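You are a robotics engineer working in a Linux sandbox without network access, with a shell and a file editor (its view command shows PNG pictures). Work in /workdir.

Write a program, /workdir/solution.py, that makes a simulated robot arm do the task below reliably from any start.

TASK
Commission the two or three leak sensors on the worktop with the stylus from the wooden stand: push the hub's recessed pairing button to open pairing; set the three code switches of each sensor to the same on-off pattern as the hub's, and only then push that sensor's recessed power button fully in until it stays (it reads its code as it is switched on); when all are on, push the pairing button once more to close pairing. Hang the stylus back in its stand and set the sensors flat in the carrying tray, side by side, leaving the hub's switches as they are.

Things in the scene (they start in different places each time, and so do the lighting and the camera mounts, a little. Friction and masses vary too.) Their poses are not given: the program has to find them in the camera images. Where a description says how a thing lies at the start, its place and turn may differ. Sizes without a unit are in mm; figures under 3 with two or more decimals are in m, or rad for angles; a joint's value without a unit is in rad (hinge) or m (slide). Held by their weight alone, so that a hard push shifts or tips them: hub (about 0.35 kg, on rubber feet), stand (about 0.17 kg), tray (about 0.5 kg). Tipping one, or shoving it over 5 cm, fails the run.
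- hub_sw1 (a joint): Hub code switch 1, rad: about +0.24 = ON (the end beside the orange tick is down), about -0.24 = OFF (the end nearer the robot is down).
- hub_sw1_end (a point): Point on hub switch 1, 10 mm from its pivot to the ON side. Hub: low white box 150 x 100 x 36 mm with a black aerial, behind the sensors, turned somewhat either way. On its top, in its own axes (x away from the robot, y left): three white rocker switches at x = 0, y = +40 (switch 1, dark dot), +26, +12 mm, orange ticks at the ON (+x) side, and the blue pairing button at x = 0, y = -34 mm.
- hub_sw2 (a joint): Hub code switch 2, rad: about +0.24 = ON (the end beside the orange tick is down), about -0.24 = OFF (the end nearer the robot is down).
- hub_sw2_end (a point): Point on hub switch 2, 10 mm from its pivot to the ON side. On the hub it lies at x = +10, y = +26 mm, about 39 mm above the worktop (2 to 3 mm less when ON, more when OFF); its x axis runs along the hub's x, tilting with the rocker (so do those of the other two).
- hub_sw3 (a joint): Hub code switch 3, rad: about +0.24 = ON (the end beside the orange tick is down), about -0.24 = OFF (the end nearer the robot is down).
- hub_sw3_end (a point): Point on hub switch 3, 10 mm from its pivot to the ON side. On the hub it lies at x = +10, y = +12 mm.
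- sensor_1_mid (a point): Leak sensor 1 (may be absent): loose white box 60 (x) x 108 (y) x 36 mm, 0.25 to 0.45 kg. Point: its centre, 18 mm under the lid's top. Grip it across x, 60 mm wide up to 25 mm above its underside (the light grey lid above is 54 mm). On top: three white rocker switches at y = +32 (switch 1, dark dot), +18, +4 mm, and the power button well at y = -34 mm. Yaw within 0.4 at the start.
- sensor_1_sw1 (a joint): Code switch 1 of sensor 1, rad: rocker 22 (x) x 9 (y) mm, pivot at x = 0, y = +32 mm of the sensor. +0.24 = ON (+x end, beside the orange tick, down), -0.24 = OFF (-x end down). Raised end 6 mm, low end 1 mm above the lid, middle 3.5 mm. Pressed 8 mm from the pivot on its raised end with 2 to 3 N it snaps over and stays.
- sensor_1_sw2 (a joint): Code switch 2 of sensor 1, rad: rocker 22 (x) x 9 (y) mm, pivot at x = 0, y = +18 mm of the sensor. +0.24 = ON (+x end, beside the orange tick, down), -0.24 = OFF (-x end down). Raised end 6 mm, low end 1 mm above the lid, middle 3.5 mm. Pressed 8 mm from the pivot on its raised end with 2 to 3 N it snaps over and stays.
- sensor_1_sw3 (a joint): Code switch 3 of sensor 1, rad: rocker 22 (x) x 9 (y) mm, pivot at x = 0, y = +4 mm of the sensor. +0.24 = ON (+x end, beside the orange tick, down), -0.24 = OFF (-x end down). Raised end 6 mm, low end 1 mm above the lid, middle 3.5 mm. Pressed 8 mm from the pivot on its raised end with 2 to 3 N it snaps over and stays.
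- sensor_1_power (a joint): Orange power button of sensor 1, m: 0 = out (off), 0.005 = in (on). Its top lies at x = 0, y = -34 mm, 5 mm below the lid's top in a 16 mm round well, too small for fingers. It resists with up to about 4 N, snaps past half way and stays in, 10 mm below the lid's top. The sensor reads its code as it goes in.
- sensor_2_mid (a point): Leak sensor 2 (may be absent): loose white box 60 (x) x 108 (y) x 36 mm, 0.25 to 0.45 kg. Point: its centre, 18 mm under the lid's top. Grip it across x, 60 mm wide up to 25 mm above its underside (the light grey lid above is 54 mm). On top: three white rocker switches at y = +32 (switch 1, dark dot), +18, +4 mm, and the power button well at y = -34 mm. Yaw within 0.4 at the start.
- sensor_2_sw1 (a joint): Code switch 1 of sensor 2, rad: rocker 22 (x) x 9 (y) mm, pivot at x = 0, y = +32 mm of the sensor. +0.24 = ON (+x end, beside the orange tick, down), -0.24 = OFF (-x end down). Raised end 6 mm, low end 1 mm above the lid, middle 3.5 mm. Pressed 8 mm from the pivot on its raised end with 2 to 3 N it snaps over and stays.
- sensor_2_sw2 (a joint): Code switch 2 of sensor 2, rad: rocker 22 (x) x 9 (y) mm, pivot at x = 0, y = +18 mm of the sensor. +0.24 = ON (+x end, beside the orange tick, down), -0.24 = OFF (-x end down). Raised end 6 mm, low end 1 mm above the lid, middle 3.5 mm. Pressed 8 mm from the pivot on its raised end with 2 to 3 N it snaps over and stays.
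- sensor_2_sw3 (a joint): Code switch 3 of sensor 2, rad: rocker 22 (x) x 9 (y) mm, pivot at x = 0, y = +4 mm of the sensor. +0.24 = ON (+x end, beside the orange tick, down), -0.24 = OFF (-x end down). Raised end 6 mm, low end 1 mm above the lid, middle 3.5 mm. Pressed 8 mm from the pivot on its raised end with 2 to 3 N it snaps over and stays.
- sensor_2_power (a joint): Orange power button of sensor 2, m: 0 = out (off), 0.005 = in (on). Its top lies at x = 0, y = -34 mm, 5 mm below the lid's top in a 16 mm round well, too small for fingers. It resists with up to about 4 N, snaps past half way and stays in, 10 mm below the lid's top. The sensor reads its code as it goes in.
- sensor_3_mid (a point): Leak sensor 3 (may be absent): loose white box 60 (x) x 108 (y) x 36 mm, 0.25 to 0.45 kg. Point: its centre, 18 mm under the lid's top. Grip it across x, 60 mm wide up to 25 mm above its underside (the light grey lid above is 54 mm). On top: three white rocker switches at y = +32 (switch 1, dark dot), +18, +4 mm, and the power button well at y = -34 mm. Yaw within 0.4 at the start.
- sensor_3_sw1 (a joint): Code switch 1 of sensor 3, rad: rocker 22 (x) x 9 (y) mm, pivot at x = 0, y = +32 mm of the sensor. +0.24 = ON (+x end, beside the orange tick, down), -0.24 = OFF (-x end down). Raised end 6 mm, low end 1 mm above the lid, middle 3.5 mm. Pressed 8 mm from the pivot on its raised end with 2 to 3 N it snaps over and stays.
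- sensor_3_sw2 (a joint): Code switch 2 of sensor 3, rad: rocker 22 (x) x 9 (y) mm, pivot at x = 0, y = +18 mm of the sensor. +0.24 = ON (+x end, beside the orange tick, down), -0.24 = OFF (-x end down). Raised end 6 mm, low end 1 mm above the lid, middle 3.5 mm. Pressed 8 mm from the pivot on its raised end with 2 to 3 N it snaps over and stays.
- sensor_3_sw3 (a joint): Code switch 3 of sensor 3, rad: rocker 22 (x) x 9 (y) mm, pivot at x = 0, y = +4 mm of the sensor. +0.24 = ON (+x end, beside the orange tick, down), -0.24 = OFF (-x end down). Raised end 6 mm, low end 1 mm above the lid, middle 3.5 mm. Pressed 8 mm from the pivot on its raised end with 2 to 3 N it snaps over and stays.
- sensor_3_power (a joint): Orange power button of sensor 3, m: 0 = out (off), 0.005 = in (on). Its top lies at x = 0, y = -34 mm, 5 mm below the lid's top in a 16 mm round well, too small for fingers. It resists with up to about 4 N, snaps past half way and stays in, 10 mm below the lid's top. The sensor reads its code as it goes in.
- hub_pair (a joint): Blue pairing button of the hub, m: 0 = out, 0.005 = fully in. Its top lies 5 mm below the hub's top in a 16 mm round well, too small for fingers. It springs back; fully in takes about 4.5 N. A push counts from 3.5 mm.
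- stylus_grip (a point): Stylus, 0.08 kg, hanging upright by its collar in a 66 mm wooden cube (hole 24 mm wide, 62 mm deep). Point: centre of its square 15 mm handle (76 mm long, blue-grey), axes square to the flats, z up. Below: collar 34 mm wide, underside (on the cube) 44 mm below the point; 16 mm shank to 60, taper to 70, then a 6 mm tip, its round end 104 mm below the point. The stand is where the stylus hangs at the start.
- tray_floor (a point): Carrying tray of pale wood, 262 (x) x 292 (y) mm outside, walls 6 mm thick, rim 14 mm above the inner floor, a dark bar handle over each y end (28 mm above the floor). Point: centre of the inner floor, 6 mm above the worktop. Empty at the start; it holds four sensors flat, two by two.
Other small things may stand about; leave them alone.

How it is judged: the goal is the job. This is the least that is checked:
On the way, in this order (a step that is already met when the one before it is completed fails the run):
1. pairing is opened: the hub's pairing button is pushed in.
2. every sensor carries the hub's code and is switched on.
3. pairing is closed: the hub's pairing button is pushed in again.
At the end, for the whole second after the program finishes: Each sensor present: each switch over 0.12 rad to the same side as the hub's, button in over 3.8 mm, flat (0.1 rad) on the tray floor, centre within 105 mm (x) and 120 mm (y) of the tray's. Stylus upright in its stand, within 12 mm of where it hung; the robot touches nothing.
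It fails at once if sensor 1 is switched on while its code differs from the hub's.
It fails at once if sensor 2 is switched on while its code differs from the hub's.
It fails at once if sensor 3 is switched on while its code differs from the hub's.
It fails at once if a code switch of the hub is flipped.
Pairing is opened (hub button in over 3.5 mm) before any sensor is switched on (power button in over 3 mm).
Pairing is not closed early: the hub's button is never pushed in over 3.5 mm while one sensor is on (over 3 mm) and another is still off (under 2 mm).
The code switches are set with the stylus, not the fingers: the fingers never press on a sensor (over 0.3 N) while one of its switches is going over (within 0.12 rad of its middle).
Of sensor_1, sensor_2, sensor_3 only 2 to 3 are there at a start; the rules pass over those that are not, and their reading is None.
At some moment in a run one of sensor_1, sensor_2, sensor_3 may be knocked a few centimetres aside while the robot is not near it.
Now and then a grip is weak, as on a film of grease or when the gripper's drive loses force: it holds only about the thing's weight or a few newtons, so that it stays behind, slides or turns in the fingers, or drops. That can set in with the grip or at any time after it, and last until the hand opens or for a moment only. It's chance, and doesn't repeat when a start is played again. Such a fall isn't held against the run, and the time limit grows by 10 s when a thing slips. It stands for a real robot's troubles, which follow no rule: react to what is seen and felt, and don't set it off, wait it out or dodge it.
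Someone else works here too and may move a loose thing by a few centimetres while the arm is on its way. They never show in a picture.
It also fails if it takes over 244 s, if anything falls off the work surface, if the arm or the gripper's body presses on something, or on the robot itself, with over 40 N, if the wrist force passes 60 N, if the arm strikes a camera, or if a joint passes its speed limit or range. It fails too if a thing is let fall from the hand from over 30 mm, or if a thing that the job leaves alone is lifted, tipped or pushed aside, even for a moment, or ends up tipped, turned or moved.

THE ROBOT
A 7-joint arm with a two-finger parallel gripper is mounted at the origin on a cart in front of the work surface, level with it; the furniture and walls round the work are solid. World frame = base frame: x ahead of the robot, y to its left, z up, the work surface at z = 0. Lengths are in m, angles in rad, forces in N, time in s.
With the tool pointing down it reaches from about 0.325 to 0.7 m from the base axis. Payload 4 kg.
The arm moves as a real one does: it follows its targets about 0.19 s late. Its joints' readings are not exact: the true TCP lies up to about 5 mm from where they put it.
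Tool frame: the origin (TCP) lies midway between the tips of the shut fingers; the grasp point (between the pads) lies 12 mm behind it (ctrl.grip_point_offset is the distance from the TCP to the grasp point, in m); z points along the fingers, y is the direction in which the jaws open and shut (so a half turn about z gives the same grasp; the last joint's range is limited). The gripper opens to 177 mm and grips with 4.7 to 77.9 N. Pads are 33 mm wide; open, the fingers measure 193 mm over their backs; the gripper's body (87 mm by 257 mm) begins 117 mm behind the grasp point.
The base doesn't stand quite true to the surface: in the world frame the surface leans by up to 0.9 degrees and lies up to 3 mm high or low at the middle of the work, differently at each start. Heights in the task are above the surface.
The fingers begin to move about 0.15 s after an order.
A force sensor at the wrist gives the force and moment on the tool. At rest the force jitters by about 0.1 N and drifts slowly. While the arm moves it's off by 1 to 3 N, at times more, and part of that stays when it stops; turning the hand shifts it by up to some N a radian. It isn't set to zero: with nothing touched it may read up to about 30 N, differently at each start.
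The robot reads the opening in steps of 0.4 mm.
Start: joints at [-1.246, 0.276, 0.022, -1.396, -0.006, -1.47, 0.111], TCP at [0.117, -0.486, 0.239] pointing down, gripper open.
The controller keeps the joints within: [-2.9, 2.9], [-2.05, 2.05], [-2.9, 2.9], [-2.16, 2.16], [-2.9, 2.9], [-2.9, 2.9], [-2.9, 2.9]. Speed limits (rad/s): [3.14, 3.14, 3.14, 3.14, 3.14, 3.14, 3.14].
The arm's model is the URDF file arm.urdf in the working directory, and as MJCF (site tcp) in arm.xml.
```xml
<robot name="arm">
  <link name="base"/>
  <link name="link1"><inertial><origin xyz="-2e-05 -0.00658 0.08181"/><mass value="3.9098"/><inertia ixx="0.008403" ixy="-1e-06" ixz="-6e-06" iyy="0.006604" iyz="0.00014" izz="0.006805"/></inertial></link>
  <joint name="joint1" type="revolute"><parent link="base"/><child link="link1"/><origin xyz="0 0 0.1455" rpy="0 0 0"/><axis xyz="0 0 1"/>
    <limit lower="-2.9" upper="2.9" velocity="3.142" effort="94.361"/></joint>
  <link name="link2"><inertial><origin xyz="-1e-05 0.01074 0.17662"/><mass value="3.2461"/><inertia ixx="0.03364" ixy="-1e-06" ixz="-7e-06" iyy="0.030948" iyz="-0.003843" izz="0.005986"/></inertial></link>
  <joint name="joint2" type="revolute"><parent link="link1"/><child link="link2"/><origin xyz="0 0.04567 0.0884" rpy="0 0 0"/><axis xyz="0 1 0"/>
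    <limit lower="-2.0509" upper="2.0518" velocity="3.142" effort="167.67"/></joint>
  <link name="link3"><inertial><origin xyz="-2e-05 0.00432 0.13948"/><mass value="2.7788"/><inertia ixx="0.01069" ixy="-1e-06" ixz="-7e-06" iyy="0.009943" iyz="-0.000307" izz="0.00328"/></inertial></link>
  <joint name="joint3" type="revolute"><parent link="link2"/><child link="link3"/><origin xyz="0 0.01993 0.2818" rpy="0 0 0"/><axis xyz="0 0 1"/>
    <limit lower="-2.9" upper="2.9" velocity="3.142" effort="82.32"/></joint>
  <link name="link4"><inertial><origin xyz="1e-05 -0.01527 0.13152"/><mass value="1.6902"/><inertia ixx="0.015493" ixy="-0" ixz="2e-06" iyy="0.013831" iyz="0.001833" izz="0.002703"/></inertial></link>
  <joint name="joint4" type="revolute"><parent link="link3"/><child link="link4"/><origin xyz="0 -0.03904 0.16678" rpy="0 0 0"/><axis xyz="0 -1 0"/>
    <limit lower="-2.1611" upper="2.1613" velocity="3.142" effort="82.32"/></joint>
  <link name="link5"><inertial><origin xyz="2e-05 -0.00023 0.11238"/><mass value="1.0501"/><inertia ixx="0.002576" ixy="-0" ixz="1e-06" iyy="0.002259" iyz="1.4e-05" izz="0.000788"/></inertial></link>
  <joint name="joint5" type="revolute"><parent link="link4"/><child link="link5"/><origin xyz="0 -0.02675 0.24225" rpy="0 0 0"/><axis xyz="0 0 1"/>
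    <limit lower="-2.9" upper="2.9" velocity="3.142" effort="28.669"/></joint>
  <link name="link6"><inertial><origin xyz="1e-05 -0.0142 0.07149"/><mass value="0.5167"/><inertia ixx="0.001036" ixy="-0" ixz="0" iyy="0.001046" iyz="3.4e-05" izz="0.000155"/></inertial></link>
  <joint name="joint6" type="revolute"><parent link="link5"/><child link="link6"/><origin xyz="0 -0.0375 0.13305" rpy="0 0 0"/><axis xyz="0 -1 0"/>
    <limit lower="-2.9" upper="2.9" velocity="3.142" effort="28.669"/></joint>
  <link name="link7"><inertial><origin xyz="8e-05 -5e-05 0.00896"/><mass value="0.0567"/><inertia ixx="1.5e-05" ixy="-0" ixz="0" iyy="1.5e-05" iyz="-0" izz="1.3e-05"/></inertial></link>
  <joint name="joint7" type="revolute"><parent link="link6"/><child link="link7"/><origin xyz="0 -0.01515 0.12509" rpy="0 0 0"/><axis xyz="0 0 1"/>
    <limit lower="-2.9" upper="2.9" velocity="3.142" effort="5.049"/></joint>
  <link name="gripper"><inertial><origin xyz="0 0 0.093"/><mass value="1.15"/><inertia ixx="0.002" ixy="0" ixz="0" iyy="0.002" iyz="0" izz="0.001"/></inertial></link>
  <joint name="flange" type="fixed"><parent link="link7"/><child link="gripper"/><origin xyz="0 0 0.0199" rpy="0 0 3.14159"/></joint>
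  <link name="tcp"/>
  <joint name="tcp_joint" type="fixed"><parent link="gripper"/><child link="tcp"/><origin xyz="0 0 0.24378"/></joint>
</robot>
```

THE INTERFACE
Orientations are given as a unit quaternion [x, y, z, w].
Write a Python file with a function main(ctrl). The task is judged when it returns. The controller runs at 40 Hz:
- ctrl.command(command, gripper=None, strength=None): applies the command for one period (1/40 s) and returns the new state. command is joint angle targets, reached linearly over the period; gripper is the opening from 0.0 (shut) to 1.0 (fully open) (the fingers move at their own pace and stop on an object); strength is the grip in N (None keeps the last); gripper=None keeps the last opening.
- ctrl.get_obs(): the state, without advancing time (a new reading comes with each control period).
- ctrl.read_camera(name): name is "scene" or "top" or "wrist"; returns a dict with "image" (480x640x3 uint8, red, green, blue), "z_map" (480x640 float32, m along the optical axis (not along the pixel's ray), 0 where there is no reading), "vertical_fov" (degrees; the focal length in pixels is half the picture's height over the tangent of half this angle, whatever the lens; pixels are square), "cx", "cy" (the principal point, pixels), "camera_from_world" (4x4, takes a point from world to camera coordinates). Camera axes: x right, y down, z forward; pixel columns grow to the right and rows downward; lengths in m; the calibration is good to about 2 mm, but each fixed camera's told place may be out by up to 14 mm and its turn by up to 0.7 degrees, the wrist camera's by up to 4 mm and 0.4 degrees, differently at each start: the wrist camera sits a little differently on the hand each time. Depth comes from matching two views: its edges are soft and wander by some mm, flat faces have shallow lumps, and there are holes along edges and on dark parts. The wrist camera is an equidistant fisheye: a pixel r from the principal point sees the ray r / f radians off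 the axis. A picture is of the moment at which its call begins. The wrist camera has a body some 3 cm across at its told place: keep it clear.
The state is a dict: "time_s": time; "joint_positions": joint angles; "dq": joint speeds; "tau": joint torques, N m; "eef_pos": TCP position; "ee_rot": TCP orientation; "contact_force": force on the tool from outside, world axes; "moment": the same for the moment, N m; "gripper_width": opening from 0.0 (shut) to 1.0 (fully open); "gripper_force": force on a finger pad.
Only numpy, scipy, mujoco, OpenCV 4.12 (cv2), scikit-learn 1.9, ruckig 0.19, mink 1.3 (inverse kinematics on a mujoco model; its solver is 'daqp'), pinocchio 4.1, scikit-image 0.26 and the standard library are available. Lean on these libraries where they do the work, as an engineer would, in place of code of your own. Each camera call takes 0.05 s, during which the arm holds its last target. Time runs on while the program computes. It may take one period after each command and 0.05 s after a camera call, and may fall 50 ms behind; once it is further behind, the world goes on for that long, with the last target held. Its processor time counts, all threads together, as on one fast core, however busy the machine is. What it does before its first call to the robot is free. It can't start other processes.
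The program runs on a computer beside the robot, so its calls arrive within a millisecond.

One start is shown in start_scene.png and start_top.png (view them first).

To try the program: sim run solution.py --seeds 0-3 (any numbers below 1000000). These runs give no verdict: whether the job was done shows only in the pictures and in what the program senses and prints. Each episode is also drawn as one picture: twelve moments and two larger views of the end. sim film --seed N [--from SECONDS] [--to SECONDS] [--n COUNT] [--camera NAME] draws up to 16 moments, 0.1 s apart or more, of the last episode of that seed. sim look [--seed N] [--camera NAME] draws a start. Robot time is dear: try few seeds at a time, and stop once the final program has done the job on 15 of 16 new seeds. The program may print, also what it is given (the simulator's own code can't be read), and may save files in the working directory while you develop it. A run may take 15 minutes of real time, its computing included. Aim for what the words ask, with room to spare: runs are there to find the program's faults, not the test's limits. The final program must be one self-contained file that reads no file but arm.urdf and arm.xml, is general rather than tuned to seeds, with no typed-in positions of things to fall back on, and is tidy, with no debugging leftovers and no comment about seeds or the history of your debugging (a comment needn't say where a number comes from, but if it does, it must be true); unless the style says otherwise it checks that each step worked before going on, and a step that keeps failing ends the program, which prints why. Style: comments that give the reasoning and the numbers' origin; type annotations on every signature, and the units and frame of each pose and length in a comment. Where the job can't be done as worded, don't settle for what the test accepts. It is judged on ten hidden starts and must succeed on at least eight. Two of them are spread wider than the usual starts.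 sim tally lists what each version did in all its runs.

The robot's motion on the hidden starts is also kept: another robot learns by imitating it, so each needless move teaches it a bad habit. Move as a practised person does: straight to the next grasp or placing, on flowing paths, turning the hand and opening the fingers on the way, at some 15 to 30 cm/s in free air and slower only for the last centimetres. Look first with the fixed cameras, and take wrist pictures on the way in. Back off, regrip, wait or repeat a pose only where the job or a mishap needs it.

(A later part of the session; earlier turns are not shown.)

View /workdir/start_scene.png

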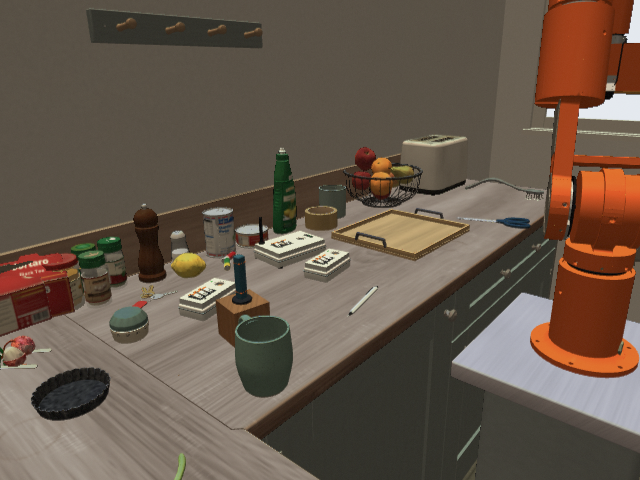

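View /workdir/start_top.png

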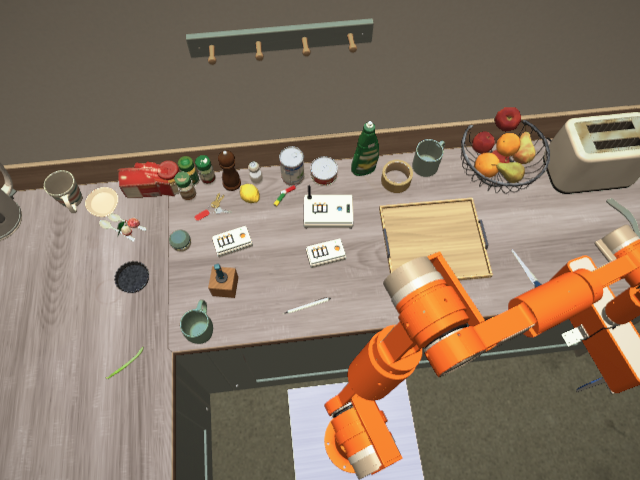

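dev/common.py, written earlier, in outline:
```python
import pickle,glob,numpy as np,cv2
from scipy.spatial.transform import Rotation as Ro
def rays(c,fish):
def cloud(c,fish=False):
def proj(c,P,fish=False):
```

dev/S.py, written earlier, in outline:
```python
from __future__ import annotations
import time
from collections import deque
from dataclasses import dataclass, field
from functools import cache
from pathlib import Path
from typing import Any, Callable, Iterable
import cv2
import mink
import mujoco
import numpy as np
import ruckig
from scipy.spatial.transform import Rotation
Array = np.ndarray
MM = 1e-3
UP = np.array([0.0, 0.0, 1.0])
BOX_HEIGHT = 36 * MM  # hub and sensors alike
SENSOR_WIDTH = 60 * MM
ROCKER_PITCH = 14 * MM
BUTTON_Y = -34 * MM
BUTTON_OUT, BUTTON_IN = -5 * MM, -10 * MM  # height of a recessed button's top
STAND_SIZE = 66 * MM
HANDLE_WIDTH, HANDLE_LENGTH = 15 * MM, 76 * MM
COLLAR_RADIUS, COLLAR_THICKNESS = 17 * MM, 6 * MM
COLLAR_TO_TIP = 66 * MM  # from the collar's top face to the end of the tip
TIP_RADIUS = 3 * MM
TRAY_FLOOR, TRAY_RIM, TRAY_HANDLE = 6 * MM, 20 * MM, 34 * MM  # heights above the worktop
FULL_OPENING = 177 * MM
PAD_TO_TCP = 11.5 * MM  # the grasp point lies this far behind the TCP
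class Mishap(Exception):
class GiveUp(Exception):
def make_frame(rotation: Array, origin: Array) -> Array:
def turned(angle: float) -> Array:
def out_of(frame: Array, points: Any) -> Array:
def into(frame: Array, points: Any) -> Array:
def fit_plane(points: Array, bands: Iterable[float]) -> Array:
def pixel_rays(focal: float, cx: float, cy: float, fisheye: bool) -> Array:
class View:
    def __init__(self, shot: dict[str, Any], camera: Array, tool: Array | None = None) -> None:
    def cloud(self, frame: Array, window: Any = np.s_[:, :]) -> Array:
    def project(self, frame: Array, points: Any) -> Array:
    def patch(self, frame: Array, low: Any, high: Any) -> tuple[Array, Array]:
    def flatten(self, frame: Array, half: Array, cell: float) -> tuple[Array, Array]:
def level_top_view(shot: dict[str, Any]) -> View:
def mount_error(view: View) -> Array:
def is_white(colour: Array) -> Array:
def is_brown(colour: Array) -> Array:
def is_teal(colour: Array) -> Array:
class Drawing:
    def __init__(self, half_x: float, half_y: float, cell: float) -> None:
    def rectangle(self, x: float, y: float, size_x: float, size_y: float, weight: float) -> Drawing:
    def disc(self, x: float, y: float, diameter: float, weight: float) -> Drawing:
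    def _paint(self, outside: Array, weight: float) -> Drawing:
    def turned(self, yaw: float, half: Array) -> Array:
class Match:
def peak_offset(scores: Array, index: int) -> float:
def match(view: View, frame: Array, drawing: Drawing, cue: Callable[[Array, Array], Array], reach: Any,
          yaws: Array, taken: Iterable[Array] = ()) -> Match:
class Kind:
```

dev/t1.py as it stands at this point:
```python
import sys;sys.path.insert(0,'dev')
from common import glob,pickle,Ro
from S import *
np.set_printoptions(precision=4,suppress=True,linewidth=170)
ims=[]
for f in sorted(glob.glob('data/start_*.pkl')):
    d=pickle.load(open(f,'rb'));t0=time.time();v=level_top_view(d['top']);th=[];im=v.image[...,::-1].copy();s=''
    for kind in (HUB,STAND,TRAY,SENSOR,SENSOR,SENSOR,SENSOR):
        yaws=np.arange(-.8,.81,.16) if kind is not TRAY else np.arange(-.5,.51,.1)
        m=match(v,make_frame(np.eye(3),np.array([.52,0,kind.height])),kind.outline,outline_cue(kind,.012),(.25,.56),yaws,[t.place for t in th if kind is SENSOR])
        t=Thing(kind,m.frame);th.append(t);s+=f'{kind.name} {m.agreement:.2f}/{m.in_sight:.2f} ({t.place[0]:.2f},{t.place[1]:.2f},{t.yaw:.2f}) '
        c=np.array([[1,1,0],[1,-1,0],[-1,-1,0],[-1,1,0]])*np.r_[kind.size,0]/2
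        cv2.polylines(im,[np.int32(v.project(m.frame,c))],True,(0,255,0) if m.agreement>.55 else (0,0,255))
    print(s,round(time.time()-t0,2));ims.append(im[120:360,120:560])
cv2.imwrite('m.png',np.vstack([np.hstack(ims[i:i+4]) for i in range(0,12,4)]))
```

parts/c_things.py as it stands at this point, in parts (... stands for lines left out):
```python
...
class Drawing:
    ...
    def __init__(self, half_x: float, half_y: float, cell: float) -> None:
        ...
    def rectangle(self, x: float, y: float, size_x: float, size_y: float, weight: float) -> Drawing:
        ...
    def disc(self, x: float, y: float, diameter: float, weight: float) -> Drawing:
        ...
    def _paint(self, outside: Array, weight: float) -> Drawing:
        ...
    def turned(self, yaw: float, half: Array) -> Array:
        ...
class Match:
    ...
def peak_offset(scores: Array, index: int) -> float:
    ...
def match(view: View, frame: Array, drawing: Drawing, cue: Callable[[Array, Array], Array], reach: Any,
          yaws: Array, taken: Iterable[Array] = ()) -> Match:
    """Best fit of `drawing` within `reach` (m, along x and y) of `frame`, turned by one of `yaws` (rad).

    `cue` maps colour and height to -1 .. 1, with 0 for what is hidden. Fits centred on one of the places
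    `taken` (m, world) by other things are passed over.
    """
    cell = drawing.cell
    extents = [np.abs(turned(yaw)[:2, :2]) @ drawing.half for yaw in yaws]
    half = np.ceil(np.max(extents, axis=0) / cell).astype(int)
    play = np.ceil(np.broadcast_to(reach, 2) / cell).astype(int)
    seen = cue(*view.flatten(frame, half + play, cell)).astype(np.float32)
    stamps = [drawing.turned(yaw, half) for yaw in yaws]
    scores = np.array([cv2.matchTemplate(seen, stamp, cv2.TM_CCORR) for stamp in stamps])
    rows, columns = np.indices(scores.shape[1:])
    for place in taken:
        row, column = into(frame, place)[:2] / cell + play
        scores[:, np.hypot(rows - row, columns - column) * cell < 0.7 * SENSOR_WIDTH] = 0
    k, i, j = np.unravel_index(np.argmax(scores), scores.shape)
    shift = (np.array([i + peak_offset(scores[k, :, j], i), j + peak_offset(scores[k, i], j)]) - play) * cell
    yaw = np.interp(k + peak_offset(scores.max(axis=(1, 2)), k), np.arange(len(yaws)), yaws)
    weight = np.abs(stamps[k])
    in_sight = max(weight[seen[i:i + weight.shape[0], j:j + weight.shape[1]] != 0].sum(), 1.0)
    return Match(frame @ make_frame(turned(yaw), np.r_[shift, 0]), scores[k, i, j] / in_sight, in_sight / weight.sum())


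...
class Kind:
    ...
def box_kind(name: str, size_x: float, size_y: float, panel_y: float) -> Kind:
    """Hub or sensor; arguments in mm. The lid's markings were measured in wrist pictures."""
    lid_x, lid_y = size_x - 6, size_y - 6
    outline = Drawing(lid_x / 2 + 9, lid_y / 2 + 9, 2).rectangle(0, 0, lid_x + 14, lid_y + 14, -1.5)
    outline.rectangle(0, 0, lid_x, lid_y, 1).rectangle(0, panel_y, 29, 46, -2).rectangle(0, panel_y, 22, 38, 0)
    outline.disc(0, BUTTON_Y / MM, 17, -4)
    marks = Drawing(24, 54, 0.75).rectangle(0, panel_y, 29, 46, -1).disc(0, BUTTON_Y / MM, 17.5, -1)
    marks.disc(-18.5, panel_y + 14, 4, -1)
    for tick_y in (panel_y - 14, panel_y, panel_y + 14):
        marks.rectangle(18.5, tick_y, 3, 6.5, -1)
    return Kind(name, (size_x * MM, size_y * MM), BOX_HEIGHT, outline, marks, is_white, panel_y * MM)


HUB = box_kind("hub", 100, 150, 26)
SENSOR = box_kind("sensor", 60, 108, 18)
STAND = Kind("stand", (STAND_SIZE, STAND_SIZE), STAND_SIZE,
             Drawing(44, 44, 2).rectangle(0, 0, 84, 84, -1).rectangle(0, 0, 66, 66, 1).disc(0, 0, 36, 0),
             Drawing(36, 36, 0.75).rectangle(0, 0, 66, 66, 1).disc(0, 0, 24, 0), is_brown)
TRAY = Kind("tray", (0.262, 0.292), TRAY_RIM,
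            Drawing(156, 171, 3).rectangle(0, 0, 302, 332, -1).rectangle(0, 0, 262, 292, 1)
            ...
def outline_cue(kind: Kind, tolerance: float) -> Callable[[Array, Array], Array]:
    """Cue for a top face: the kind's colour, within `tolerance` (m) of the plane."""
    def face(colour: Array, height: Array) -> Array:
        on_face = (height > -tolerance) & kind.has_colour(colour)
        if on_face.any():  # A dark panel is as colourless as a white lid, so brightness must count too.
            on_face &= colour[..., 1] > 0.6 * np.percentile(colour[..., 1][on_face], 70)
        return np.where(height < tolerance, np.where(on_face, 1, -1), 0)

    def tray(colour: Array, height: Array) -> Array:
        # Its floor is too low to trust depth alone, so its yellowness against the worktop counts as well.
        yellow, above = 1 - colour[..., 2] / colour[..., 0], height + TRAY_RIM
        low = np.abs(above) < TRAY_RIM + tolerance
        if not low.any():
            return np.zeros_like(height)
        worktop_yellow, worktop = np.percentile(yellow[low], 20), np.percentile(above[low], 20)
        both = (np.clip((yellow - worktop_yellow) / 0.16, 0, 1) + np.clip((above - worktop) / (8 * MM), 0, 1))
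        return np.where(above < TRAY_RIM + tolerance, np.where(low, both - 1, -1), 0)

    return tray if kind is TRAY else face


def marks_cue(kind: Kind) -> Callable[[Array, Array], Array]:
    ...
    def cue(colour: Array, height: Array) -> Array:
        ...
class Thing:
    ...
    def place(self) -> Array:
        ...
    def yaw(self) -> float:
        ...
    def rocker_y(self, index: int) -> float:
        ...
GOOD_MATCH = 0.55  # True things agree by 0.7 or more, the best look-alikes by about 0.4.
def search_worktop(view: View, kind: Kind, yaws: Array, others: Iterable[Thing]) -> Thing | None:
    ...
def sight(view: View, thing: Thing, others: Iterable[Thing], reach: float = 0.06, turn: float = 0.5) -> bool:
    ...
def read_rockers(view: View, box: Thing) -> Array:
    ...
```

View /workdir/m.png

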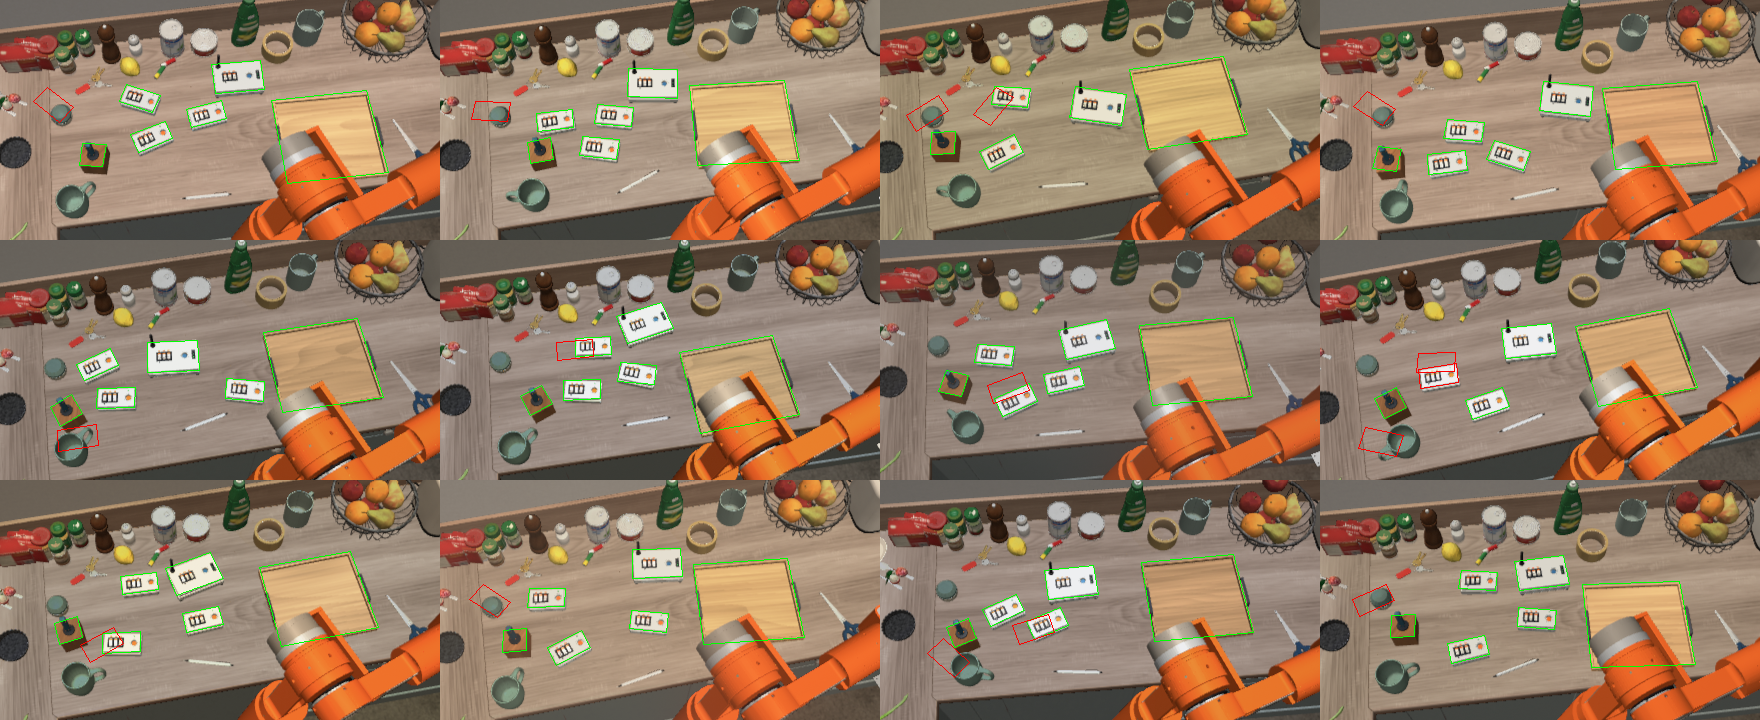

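```bash
cd /workdir; cat > dev/t2.py <<'E'
import sys;sys.path.insert(0,'dev')
from common import glob,pickle,Ro
from S import *
np.set_printoptions(precision=2,suppress=True,linewidth=170)
fs=sorted(glob.glob('data/start_*.pkl'));o=[]
for f in (fs[7],fs[10]):
    v=level_top_view(pickle.load(open(f,'rb'))['top'])
    c,h=v.flatten(make_frame(np.eye(3),np.array([.52,.15,.036])),np.array([100,150]),.002)
    cue=outline_cue(SENSOR,.012)(c,h)
    o.append(np.hstack([np.uint8(c[...,::-1].clip(0,255)),cv2.applyColorMap(np.uint8(np.nan_to_num((h+.04)/.06).clip(0,1)*255),cv2.COLORMAP_TURBO),cv2.cvtColor(np.uint8(cue*127+127),cv2.COLOR_GRAY2BGR)]))
cv2.imwrite('m.png',cv2.resize(np.vstack(o),None,fx=2,fy=2,interpolation=0))
P=[pickle.load(open(f,'rb')) for f in sorted(glob.glob('data/p1/[0-9]*.pkl'))]
def tool(o): return make_frame(Ro.from_quat(o['ee_rot']).as_matrix(),o['eef_pos'])
d=pickle.load(open(fs[1],'rb'));mount=np.linalg.inv(tool(d['obs']))@np.linalg.inv(d['wrist']['camera_from_world'])
err=mount_error(View(d['wrist'],tool(d['obs'])@mount,tool(d['obs'])));print('mount',err*1e3)
true=mount.copy();true[:3,3]+=err
v=level_top_view(P[0][1]);th=[]
for kind in (HUB,STAND,TRAY,SENSOR,SENSOR,SENSOR): th.append(search_worktop(v,kind,np.arange(-.8,.81,.16),th if kind is SENSOR else []))
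print([np.r_[t.place*1e3,t.yaw] for t in th])
res={i:[] for i in range(6)}
for n,(tag,c,o) in enumerate(P[1:],1):
    t0=time.time();T=np.linalg.inv(c['camera_from_world'])@np.linalg.inv(mount);v=View(c,T@true,T);t1=time.time()
    h=find_hold(v);tip=find_tip(v,h) if h else None
    print(n,tag,(T[:3,3]-o['eef_pos'])*1e3,h and (h.tip*1e3,round(np.degrees(h.lean),1)),None if tip is None else tip*1e3,round(t1-t0,3),round(time.time()-t1,3))
    for i,t in enumerate(th):
        t0=time.time()
        if sight(v,t,[u for u in th if u is not t]): res[i].append(f'  {n} {tag} {t.place*1e3} {t.yaw:.3f} {read_rockers(v,t)*1e3 if t.kind in (HUB,SENSOR) else ""} {time.time()-t0:.3f}')
for i in res: print(th[i].kind.name);print('\n'.join(res[i]))
E
python dev/t2.py
```

View /workdir/m.png

```text
mount [ 1.72 -1.09 -0.83]
[array([658.21, -31.74,  36.  ,  -0.19]), array([479.53, 318.69,  66.  ,   0.03]), array([ 496.61, -276.57,   20.  ,   -0.12]), array([580.93, 273.28,  36.  ,  -0.03]), array([474.07, 154.67,  36.  ,  -0.27]), array([568.8 ,  98.09,  36.  ,  -0.25])]
1 mv [-0.02 -0.   -0.01] None None 0.0 0.001
2 mv [-0.01  0.01 -0.01] None None 0.0 0.0
3 mv [-0.02  0.   -0.01] None None 0.0 0.0
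4 mv [-0.01  0.   -0.01] None None 0.0 0.0
5 mv [-0.02  0.   -0.01] None None 0.0 0.0
6 mv [-0.02  0.   -0.01] None None 0.0 0.0
7 stand [-0.02  0.   -0.01] None None 0.0 0.0
8 pre [-0.02  0.   -0.01] None None 0.0 0.011
9 at [-0.01  0.   -0.01] (array([28.7 ,  0.  , 72.16]), np.float64(19.4)) None 0.0 0.023
10 grip [-0.02 -0.   -0.01] (array([26.86,  0.  , 72.46]), np.float64(18.7)) None 0.0 0.022
11 lift [-0.01  0.   -0.01] (array([28.23,  0.  , 72.32]), np.float64(19.4)) [27.22  0.14 72.19] 0.0 0.022
12 mv [-0.01  0.01 -0.01] (array([28.18,  0.  , 72.33]), np.float64(19.4)) [27.39  0.42 72.25] 0.0 0.022
13 hub_hi [-0.02  0.   -0.01] (array([27.93,  0.  , 72.45]), np.float64(19.3)) None 0.0 0.022
14 mv [-0.01  0.   -0.01] (array([27.66,  0.  , 72.37]), np.float64(19.1)) None 0.0 0.022
15 hub_lo [-0.02  0.   -0.01] (array([28.17,  0.  , 72.66]), np.float64(19.3)) [27.13  0.39 72.55] 0.0 0.023
16 hub_lo2 [-0.03  0.01 -0.04] (array([27.63,  0.  , 72.54]), np.float64(19.1)) [27.11  0.2  72.48] 0.0 0.022
17 mv [-0.02  0.   -0.01] (array([27.04,  0.  , 72.51]), np.float64(18.8)) [26.74  0.47 72.5 ] 0.0 0.022
18 s1_hi [-0.02  0.   -0.01] (array([27.9 ,  0.  , 72.35]), np.float64(19.2)) [27.08  0.67 72.27] 0.0 0.022
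19 mv [-0.01  0.   -0.01] (array([28.12,  0.  , 72.32]), np.float64(19.3)) [26.81  0.61 72.18] 0.0 0.023
20 s1_lo [-0.02  0.   -0.01] (array([27.67,  0.  , 72.53]), np.float64(19.1)) [26.85  0.67 72.45] 0.0 0.022
21 s1_lo2 [-0.03  0.   -0.04] (array([28.37,  0.  , 72.34]), np.float64(19.5)) [26.81  0.59 72.16] 0.0 0.022
22 mv [-0.02  0.   -0.01] (array([28.16,  0.  , 72.44]), np.float64(19.3)) [27.4   0.17 72.35] 0.0 0.023
23 s2_hi [-0.02  0.   -0.01] (array([27.33,  0.  , 72.21]), np.float64(18.9)) None 0.0 0.022
24 mv [-0.02  0.   -0.01] (array([27.92,  0.  , 72.29]), np.float64(19.3)) None 0.0 0.022
25 s2_lo [-0.01  0.   -0.01] (array([28.24,  0.  , 72.22]), np.float64(19.4)) None 0.0 0.022
26 s2_lo2 [-0.03 -0.   -0.03] (array([27.7 ,  0.  , 72.34]), np.float64(19.2)) None 0.0 0.022
27 touch [-0.02 -0.   -0.01] (array([27.87,  0.  , 72.19]), np.float64(19.2)) [27.07  0.42 72.1 ] 0.0 0.022
28 mv [-0.02  0.   -0.01] (array([27.18,  0.  , 72.32]), np.float64(18.9)) [27.16  0.25 72.33] 0.0 0.022
29 s3_hi [-0.02 -0.   -0.01] (array([27.47,  0.  , 72.36]), np.float64(19.0)) [26.71  0.17 72.26] 0.0 0.022
30 mv [-0.01 -0.   -0.01] (array([27.74,  0.  , 72.45]), np.float64(19.1)) None 0.0 0.023
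31 s3_lo [-0.02  0.   -0.01] (array([28.35,  0.  , 72.29]), np.float64(19.5)) None 0.0 0.022
32 s3_lo2 [-0.03 -0.   -0.04] (array([28.26,  0.  , 72.21]), np.float64(19.4)) None 0.0 0.023
hub
  1 mv [652.11 -30.33  35.69] -0.178 [0. 0. 0.] 0.022
  2 mv [651.59 -29.59  36.17] -0.165 [0.   2.98 1.02] 0.022
  3 mv [652.28 -29.12  36.11] -0.161 [-3.54  3.45  2.73] 0.023
  4 mv [652.81 -28.84  35.96] -0.161 [-1.74  2.6   2.18] 0.023
  5 mv [653.12 -28.66  35.83] -0.162 [-3.08  1.58  2.18] 0.022
  6 mv [653.3  -28.41  36.03] -0.151 [-3.49  3.13  3.22] 0.022
  12 mv [653.44 -30.92  35.48] -0.152 [-2.53  2.37  2.82] 0.022
  13 hub_hi [652.01 -30.83  34.9 ] -0.153 [0. 0. 0.] 0.022
  14 mv [651.75 -31.04  34.97] -0.148 [0. 0. 0.] 0.022
  15 hub_lo [651.47 -31.21  34.87] -0.146 [0. 0. 0.] 0.022
  16 hub_lo2 [651.52 -31.2   34.85] -0.148 [0. 0. 0.] 0.022
  17 mv [652.06 -29.7   35.05] -0.150 [-3.44  3.07  2.06] 0.022
  18 s1_hi [652.99 -30.01  35.24] -0.155 [-3.08  2.23  2.37] 0.022
  19 mv [652.8  -29.99  35.29] -0.156 [-1.93  2.67  2.7 ] 0.024
  20 s1_lo [652.63 -30.21  35.39] -0.156 [-2.63  2.96  3.44] 0.022
  21 s1_lo2 [652.59 -30.22  35.41] -0.157 [-2.66  2.53  3.34] 0.023
  22 mv [652.51 -29.48  35.51] -0.160 [-3.07  1.76  2.76] 0.022
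  23 s2_hi [653.22 -29.44  36.2 ] -0.153 [-2.74  2.47  2.42] 0.021
  24 mv [653.23 -29.47  36.16] -0.152 [-2.88  3.46  2.9 ] 0.022
  25 s2_lo [653.03 -29.64  36.13] -0.156 [-1.55  2.84  3.21] 0.022
  26 s2_lo2 [653.13 -29.68  36.13] -0.153 [-1.23  3.84  3.69] 0.021
  27 touch [652.75 -29.87  36.02] -0.161 [-2.34  2.76  3.08] 0.023
stand
  6 mv [469.3  321.36  69.1 ] 0.090  0.015
  7 stand [470.55 321.62  68.32] 0.088  0.015
  8 pre [470.44 321.65  68.48] 0.085  0.016
  9 at [470.03 321.31  68.51] 0.085  0.016
  10 grip [470.26 321.11  68.41] 0.080  0.016
  11 lift [470.24 321.85  68.41] 0.087  0.016
  12 mv [470.68 318.97  68.57] 0.098  0.015
  28 mv [471.01 321.74  68.72] 0.089  0.015
  29 s3_hi [470.33 320.99  68.17] 0.087  0.016
  30 mv [470.37 320.77  68.17] 0.092  0.016
  31 s3_lo [470.09 320.86  68.09] 0.090  0.016
  32 s3_lo2 [470.11 320.88  68.05] 0.087  0.016
tray
  1 mv [ 487.76 -277.57   15.86] -0.076  0.026
  2 mv [ 490.04 -274.04   15.8 ] -0.077  0.026
  3 mv [ 490.52 -273.81   16.18] -0.081  0.025
  4 mv [ 490.35 -273.5    16.55] -0.081  0.025
  13 hub_hi [ 490.2  -275.87   15.13] -0.082  0.025
  14 mv [ 489.88 -275.34   15.13] -0.082  0.024
  15 hub_lo [ 489.66 -275.06   15.25] -0.082  0.025
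  16 hub_lo2 [ 489.5  -274.94   15.26] -0.081  0.024
sensor
  5 mv [571.53 276.18  38.89] 0.059 [ 0.   -2.32  2.23] 0.019
  6 mv [571.61 276.18  38.68] 0.052 [0. 0. 0.] 0.019
  7 stand [572.27 276.03  37.91] 0.049 [ 3.09 -2.24  3.02] 0.019
  8 pre [572.21 275.9   38.19] 0.045 [ 3.55 -2.71  2.6 ] 0.020
  9 at [572.09 275.67  38.09] 0.042 [ 2.85 -3.08  2.68] 0.020
  10 grip [572.03 275.66  38.13] 0.041 [ 2.86 -3.49  2.97] 0.020
  11 lift [572.23 276.11  38.1 ] 0.043 [ 2.83 -2.55  3.11] 0.020
  23 s2_hi [571.91 275.71  38.78] 0.046 [ 2.85 -2.11  2.97] 0.018
  24 mv [571.77 275.34  38.87] 0.044 [ 0.   -1.76  2.89] 0.019
  25 s2_lo [571.87 275.51  38.65] 0.038 [ 0.   -2.    2.92] 0.019
  26 s2_lo2 [571.91 275.56  38.58] 0.036 [0.   0.   2.64] 0.020
  27 touch [571.8  274.73  38.44] 0.039 [0. 0. 0.] 0.020
  28 mv [572.4  276.37  38.55] 0.046 [ 0.   -4.31  2.7 ] 0.020
  29 s3_hi [571.93 275.39  37.59] 0.053 [ 0.   -2.77  2.99] 0.021
  30 mv [571.87 275.22  37.67] 0.052 [ 0.   -3.69  3.57] 0.021
  31 s3_lo [571.82 275.13  37.57] 0.054 [0.   0.   2.84] 0.021
  32 s3_lo2 [571.84 275.11  37.62] 0.056 [0.   0.   2.68] 0.020
sensor
  3 mv [465.45 155.38  36.26] -0.276 [ 0.   0.  -2.4] 0.019
  4 mv [466.06 155.44  36.52] -0.280 [ 1.82 -2.78 -2.91] 0.019
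  5 mv [466.38 155.88  36.32] -0.283 [ 1.76 -4.59 -4.18] 0.020
  6 mv [466.5  156.31  36.11] -0.287 [ 2.03 -3.37 -3.56] 0.020
  7 stand [466.87 155.31  35.77] -0.286 [ 2.74 -1.92 -1.33] 0.020
  8 pre [466.84 155.28  36.3 ] -0.286 [ 2.47 -3.44 -2.59] 0.019
  9 at [466.63 155.    36.34] -0.289 [ 3.51 -3.1   0.  ] 0.019
  10 grip [466.58 155.07  36.4 ] -0.292 [ 3.2  -3.34  0.  ] 0.019
  11 lift [466.82 155.53  36.24] -0.291 [ 2.99 -3.29 -2.52] 0.019
  12 mv [466.65 153.84  36.01] -0.280 [ 2.85 -2.33 -2.48] 0.020
  13 hub_hi [464.87 153.9   35.55] -0.258 [ 0.    0.   -3.61] 0.019
  14 mv [464.91 153.45  35.53] -0.256 [ 0.    0.   -3.15] 0.019
  17 mv [465.12 154.87  35.76] -0.270 [ 2.59 -2.19 -2.08] 0.020
  18 s1_hi [466.12 154.73  35.89] -0.281 [ 2.53 -2.86 -3.39] 0.020
  19 mv [466.2  154.53  35.99] -0.279 [ 2.1  -3.78 -2.89] 0.020
  20 s1_lo [465.94 154.55  35.99] -0.279 [ 2.89 -2.7  -3.5 ] 0.020
  21 s1_lo2 [465.9  154.62  35.94] -0.280 [ 2.82 -2.19 -3.2 ] 0.019
  22 mv [465.8  155.16  36.07] -0.281 [ 2.46 -4.36 -3.04] 0.019
  23 s2_hi [466.69 155.36  36.25] -0.287 [ 0.   -2.81 -2.92] 0.019
  24 mv [466.69 155.24  36.24] -0.287 [ 0.   -2.94 -3.25] 0.019
  25 s2_lo [466.5 155.1  36.2] -0.287 [ 0.    0.   -2.98] 0.019
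  26 s2_lo2 [466.46 155.18  36.13] -0.289 [ 0.    0.   -2.59] 0.021
  27 touch [466.19 154.77  36.28] -0.285 [0. 0. 0.] 0.020
  28 mv [467.13 156.03  35.95] -0.290 [ 2.53 -2.87 -2.31] 0.021
  29 s3_hi [466.66 154.9   35.31] -0.284 [ 2.48 -2.8  -3.2 ] 0.021
  30 mv [466.7  154.86  35.35] -0.284 [ 3.1  -2.45 -3.59] 0.020
  31 s3_lo [466.45 154.72  35.28] -0.284 [ 2.44 -2.92 -3.22] 0.020
  32 s3_lo2 [466.45 154.73  35.3 ] -0.283 [ 2.04 -2.88 -3.08] 0.020
sensor
  2 mv [560.83 100.1   36.31] -0.253 [0. 0. 0.] 0.019
  3 mv [561.06 100.31  36.71] -0.252 [3.01 0.   0.  ] 0.019
  4 mv [561.41 100.78  36.36] -0.251 [0. 0. 0.] 0.019
  5 mv [562.04 101.34  36.19] -0.254 [ 2.34 -2.29  2.03] 0.019
  6 mv [562.13 101.62  36.16] -0.254 [ 2.33 -4.02  2.77] 0.020
  12 mv [579.12  90.52  35.65] -0.253 [ 2.88 -3.11  2.74] 0.019
  13 hub_hi [577.48  90.33  35.78] -0.240 [ 2.78 -3.5   2.63] 0.020
  14 mv [577.46  90.03  35.77] -0.241 [ 2.36 -3.12  2.11] 0.020
  15 hub_lo [577.11  89.97  35.75] -0.236 [0.   0.   2.55] 0.019
  16 hub_lo2 [577.13  89.99  35.72] -0.236 [0.   0.   2.36] 0.019
  17 mv [577.36  91.53  35.58] -0.243 [0.   0.   1.66] 0.019
  18 s1_hi [578.62  91.19  35.84] -0.251 [ 3.32 -2.46  3.14] 0.019
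  19 mv [578.59  91.11  35.85] -0.251 [ 2.67 -3.41  3.06] 0.020
  20 s1_lo [578.31  91.08  35.91] -0.254 [ 2.6  -2.45  2.44] 0.019
  21 s1_lo2 [578.3   91.08  35.91] -0.254 [ 2.66 -2.44  2.82] 0.019
  22 mv [578.17  91.69  35.97] -0.254 [ 2.7  -2.64  3.26] 0.019
  23 s2_hi [578.99  91.81  36.39] -0.259 [ 2.7  -2.03  3.02] 0.019
  24 mv [578.87  91.77  36.37] -0.261 [ 3.06 -2.38  2.58] 0.019
  25 s2_lo [578.83  91.68  36.25] -0.262 [ 3.65 -1.76  2.86] 0.019
  26 s2_lo2 [578.79  91.62  36.4 ] -0.261 [ 3.35 -2.3   2.51] 0.021
  27 touch [578.63  91.44  36.36] -0.260 [ 2.79 -2.02  3.61] 0.020
  28 mv [579.65  92.5   35.75] -0.256 [ 3.   -2.85  3.43] 0.020
  29 s3_hi [578.91  91.29  35.8 ] -0.256 [ 2.8  -2.64  0.  ] 0.020
  30 mv [578.79  91.3   35.78] -0.255 [ 2.63 -2.52  0.  ] 0.019
  31 s3_lo [578.59  91.06  35.73] -0.258 [ 2.77 -1.97  0.  ] 0.018
  32 s3_lo2 [578.59  91.04  35.77] -0.258 [ 2.7  -2.86  0.  ] 0.018
```

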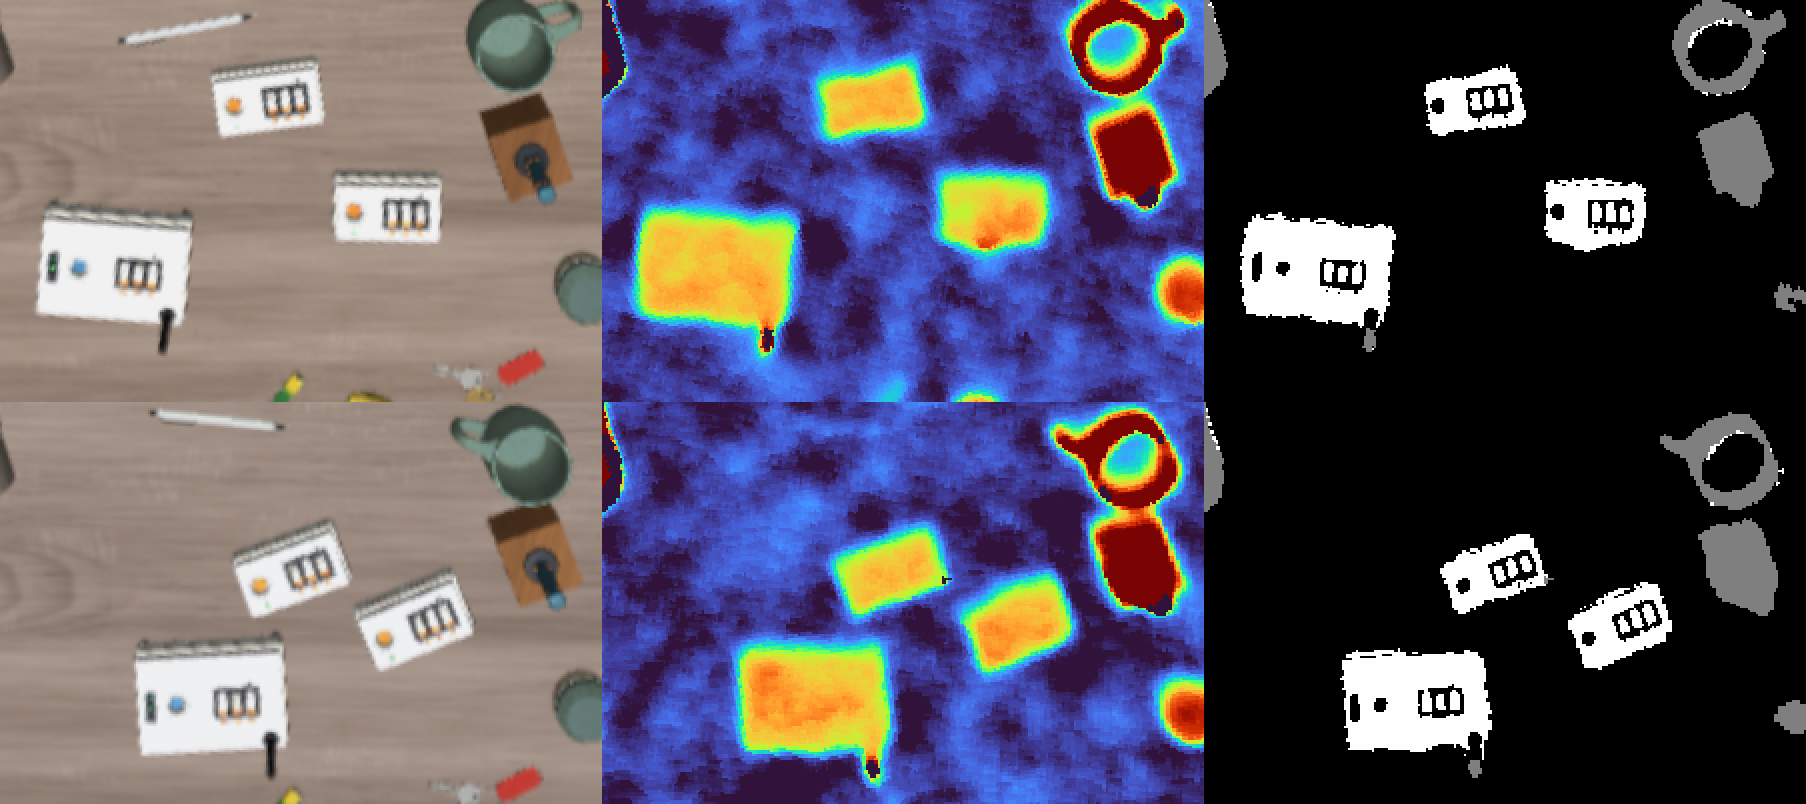

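```bash
cd /workdir; python - <<'E'
import re
s=open('parts/c_things.py').read()
s=s.replace('''    weight = np.abs(stamps[k])
    in_sight = max(weight[seen[i:i + weight.shape[0], j:j + weight.shape[1]] != 0].sum(), 1.0)
    return Match(frame @ make_frame(turned(yaw), np.r_[shift, 0]), scores[k, i, j] / in_sight, in_sight / weight.sum())
''','''    stamp = stamps[k]
    there = seen[i:i + stamp.shape[0], j:j + stamp.shape[1]]
    weights = np.abs(stamp) * (there != 0)
    # Both signs count equally, so that bare worktop, where the cue is absent everywhere, scores zero.
    agreement = np.mean([(stamp * there)[part].sum() / max(weights[part].sum(), 1) for part in (stamp > 0, stamp < 0)])
    return Match(frame @ make_frame(turned(yaw), np.r_[shift, 0]), agreement, weights.sum() / np.abs(stamp).sum())
''')
s=s.replace('''Drawing(lid_x / 2 + 9, lid_y / 2 + 9, 2).rectangle(0, 0, lid_x + 14, lid_y + 14, -1.5)
    outline.rectangle(0, 0, lid_x, lid_y, 1).rectangle(0, panel_y, 29, 46, -2).rectangle(0, panel_y, 22, 38, 0)
''','''Drawing(lid_x / 2 + 13, lid_y / 2 + 13, 2).rectangle(0, 0, lid_x + 22, lid_y + 22, -1.3)
    outline.rectangle(0, 0, size_x, size_y, 0).rectangle(0, 0, lid_x, lid_y, 1)
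    outline.rectangle(0, panel_y, 29, 46, -2).rectangle(0, panel_y, 22, 38, 0)
''')
s=s.replace("on_face = (height > -tolerance) & kind.has_colour(colour)","on_face = (height > -2 * tolerance) & kind.has_colour(colour)")
s=s.replace("colour[..., 1] > 0.6 * np.percentile","colour[..., 1] > 0.7 * np.percentile")
s=s.replace('''within `tolerance` (m) of the plane."""''','''at the plane's height give or take `tolerance` (m)."""''')
s=s.replace("        on_face = (height > -2","        # Depth sags towards an edge, so more is allowed below the plane than above it.\n        on_face = (height > -2")
open('parts/c_things.py','w').write(s)
E
cat parts/[a-d]_*.py > dev/S.py; python dev/t1.py | sed 's/([^)]*)//g'
cat > dev/t3.py <<'E'
import sys;sys.path.insert(0,'dev')
from common import glob,pickle,Ro
from S import *
np.set_printoptions(precision=2,suppress=True,linewidth=170)
o=[]
for f in sorted(glob.glob('data/start_*.pkl')):
    d=pickle.load(open(f,'rb'));v=level_top_view(d['top']);t=search_worktop(v,STAND,np.arange(-.8,.81,.16),[])
    v=View(d['scene'],np.linalg.inv(d['scene']['camera_from_world']));u,w=v.project(t.frame,[[0,0,.02]])[0].astype(int)
    o.append(cv2.resize(v.image[w-50:w+50,u-40:u+40,::-1],None,fx=4,fy=4,interpolation=cv2.INTER_CUBIC));print(round(t.yaw,2),end=' ')
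cv2.imwrite('m.png',np.vstack([np.hstack(o[:6]),np.hstack(o[6:])]))
t,c,ob=pickle.load(open('data/p1/05_mv.pkl','rb'));v=View(c,np.linalg.inv(c['camera_from_world']),np.eye(4))
F=make_frame(turned(-.16),np.array([.652,-.029,.036]));p,c=v.patch(F,(.01,.03,.008),(.06,.08,.09));print(np.percentile(p,[2,50,98],axis=0)*1e3)
E
python dev/t3.py
```

View /workdir/m.png

```text
hub 0.67/1.00  stand 0.96/0.89  tray 0.66/0.63  sensor 0.75/1.00  sensor 0.74/1.00  sensor 0.66/1.00  sensor 0.31/1.00   0.5
hub 0.70/1.00  stand 0.89/0.90  tray 0.68/0.73  sensor 0.74/1.00  sensor 0.73/1.00  sensor 0.74/1.00  sensor 0.24/1.00   0.49
hub 0.68/1.00  stand 0.96/0.85  tray 0.66/0.80  sensor 0.79/1.00  sensor 0.71/1.00  sensor 0.23/1.00  sensor 0.24/1.00   0.46
hub 0.60/1.00  stand 0.86/0.90  tray 0.63/0.75  sensor 0.75/1.00  sensor 0.74/1.00  sensor 0.71/1.00  sensor 0.25/1.00   0.46
hub 0.66/1.00  stand 0.90/0.91  tray 0.64/0.77  sensor 0.74/1.00  sensor 0.72/1.00  sensor 0.63/1.00  sensor 0.22/1.00   0.47
hub 0.59/1.00  stand 0.86/0.88  tray 0.60/0.71  sensor 0.75/1.00  sensor 0.68/1.00  sensor 0.68/1.00  sensor 0.21/1.00   0.45
hub 0.65/1.00  stand 0.93/0.88  tray 0.61/0.78  sensor 0.69/1.00  sensor 0.67/1.00  sensor 0.64/1.00  sensor 0.22/1.00   0.47
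hub 0.56/1.00  stand 0.78/0.90  tray 0.66/0.71  sensor 0.77/1.00  sensor 0.62/1.00  sensor 0.24/1.00  sensor 0.23/1.00   0.46
hub 0.61/1.00  stand 0.94/0.89  tray 0.61/0.74  sensor 0.73/1.00  sensor 0.70/1.00  sensor 0.71/1.00  sensor 0.32/0.67   0.48
hub 0.65/1.00  stand 0.94/0.86  tray 0.66/0.75  sensor 0.72/1.00  sensor 0.71/1.00  sensor 0.65/1.00  sensor 0.33/0.70   0.47
hub 0.65/1.00  stand 0.89/0.89  tray 0.64/0.77  sensor 0.78/1.00  sensor 0.64/1.00  sensor 0.20/0.80  sensor 0.21/1.00   0.47
hub 0.67/1.00  stand 0.91/0.89  tray 0.65/0.70  sensor 0.79/1.00  sensor 0.67/1.00  sensor 0.59/1.00  sensor 0.25/1.00   0.45
-0.19 0.05 -0.16 -0.05 0.38 0.4 -0.32 0.31 0.17 -0.14 0.35 -0.02 [[31.7  56.16  9.21]
 [36.18 59.   36.98]
 [54.3  72.56 65.4 ]]
```

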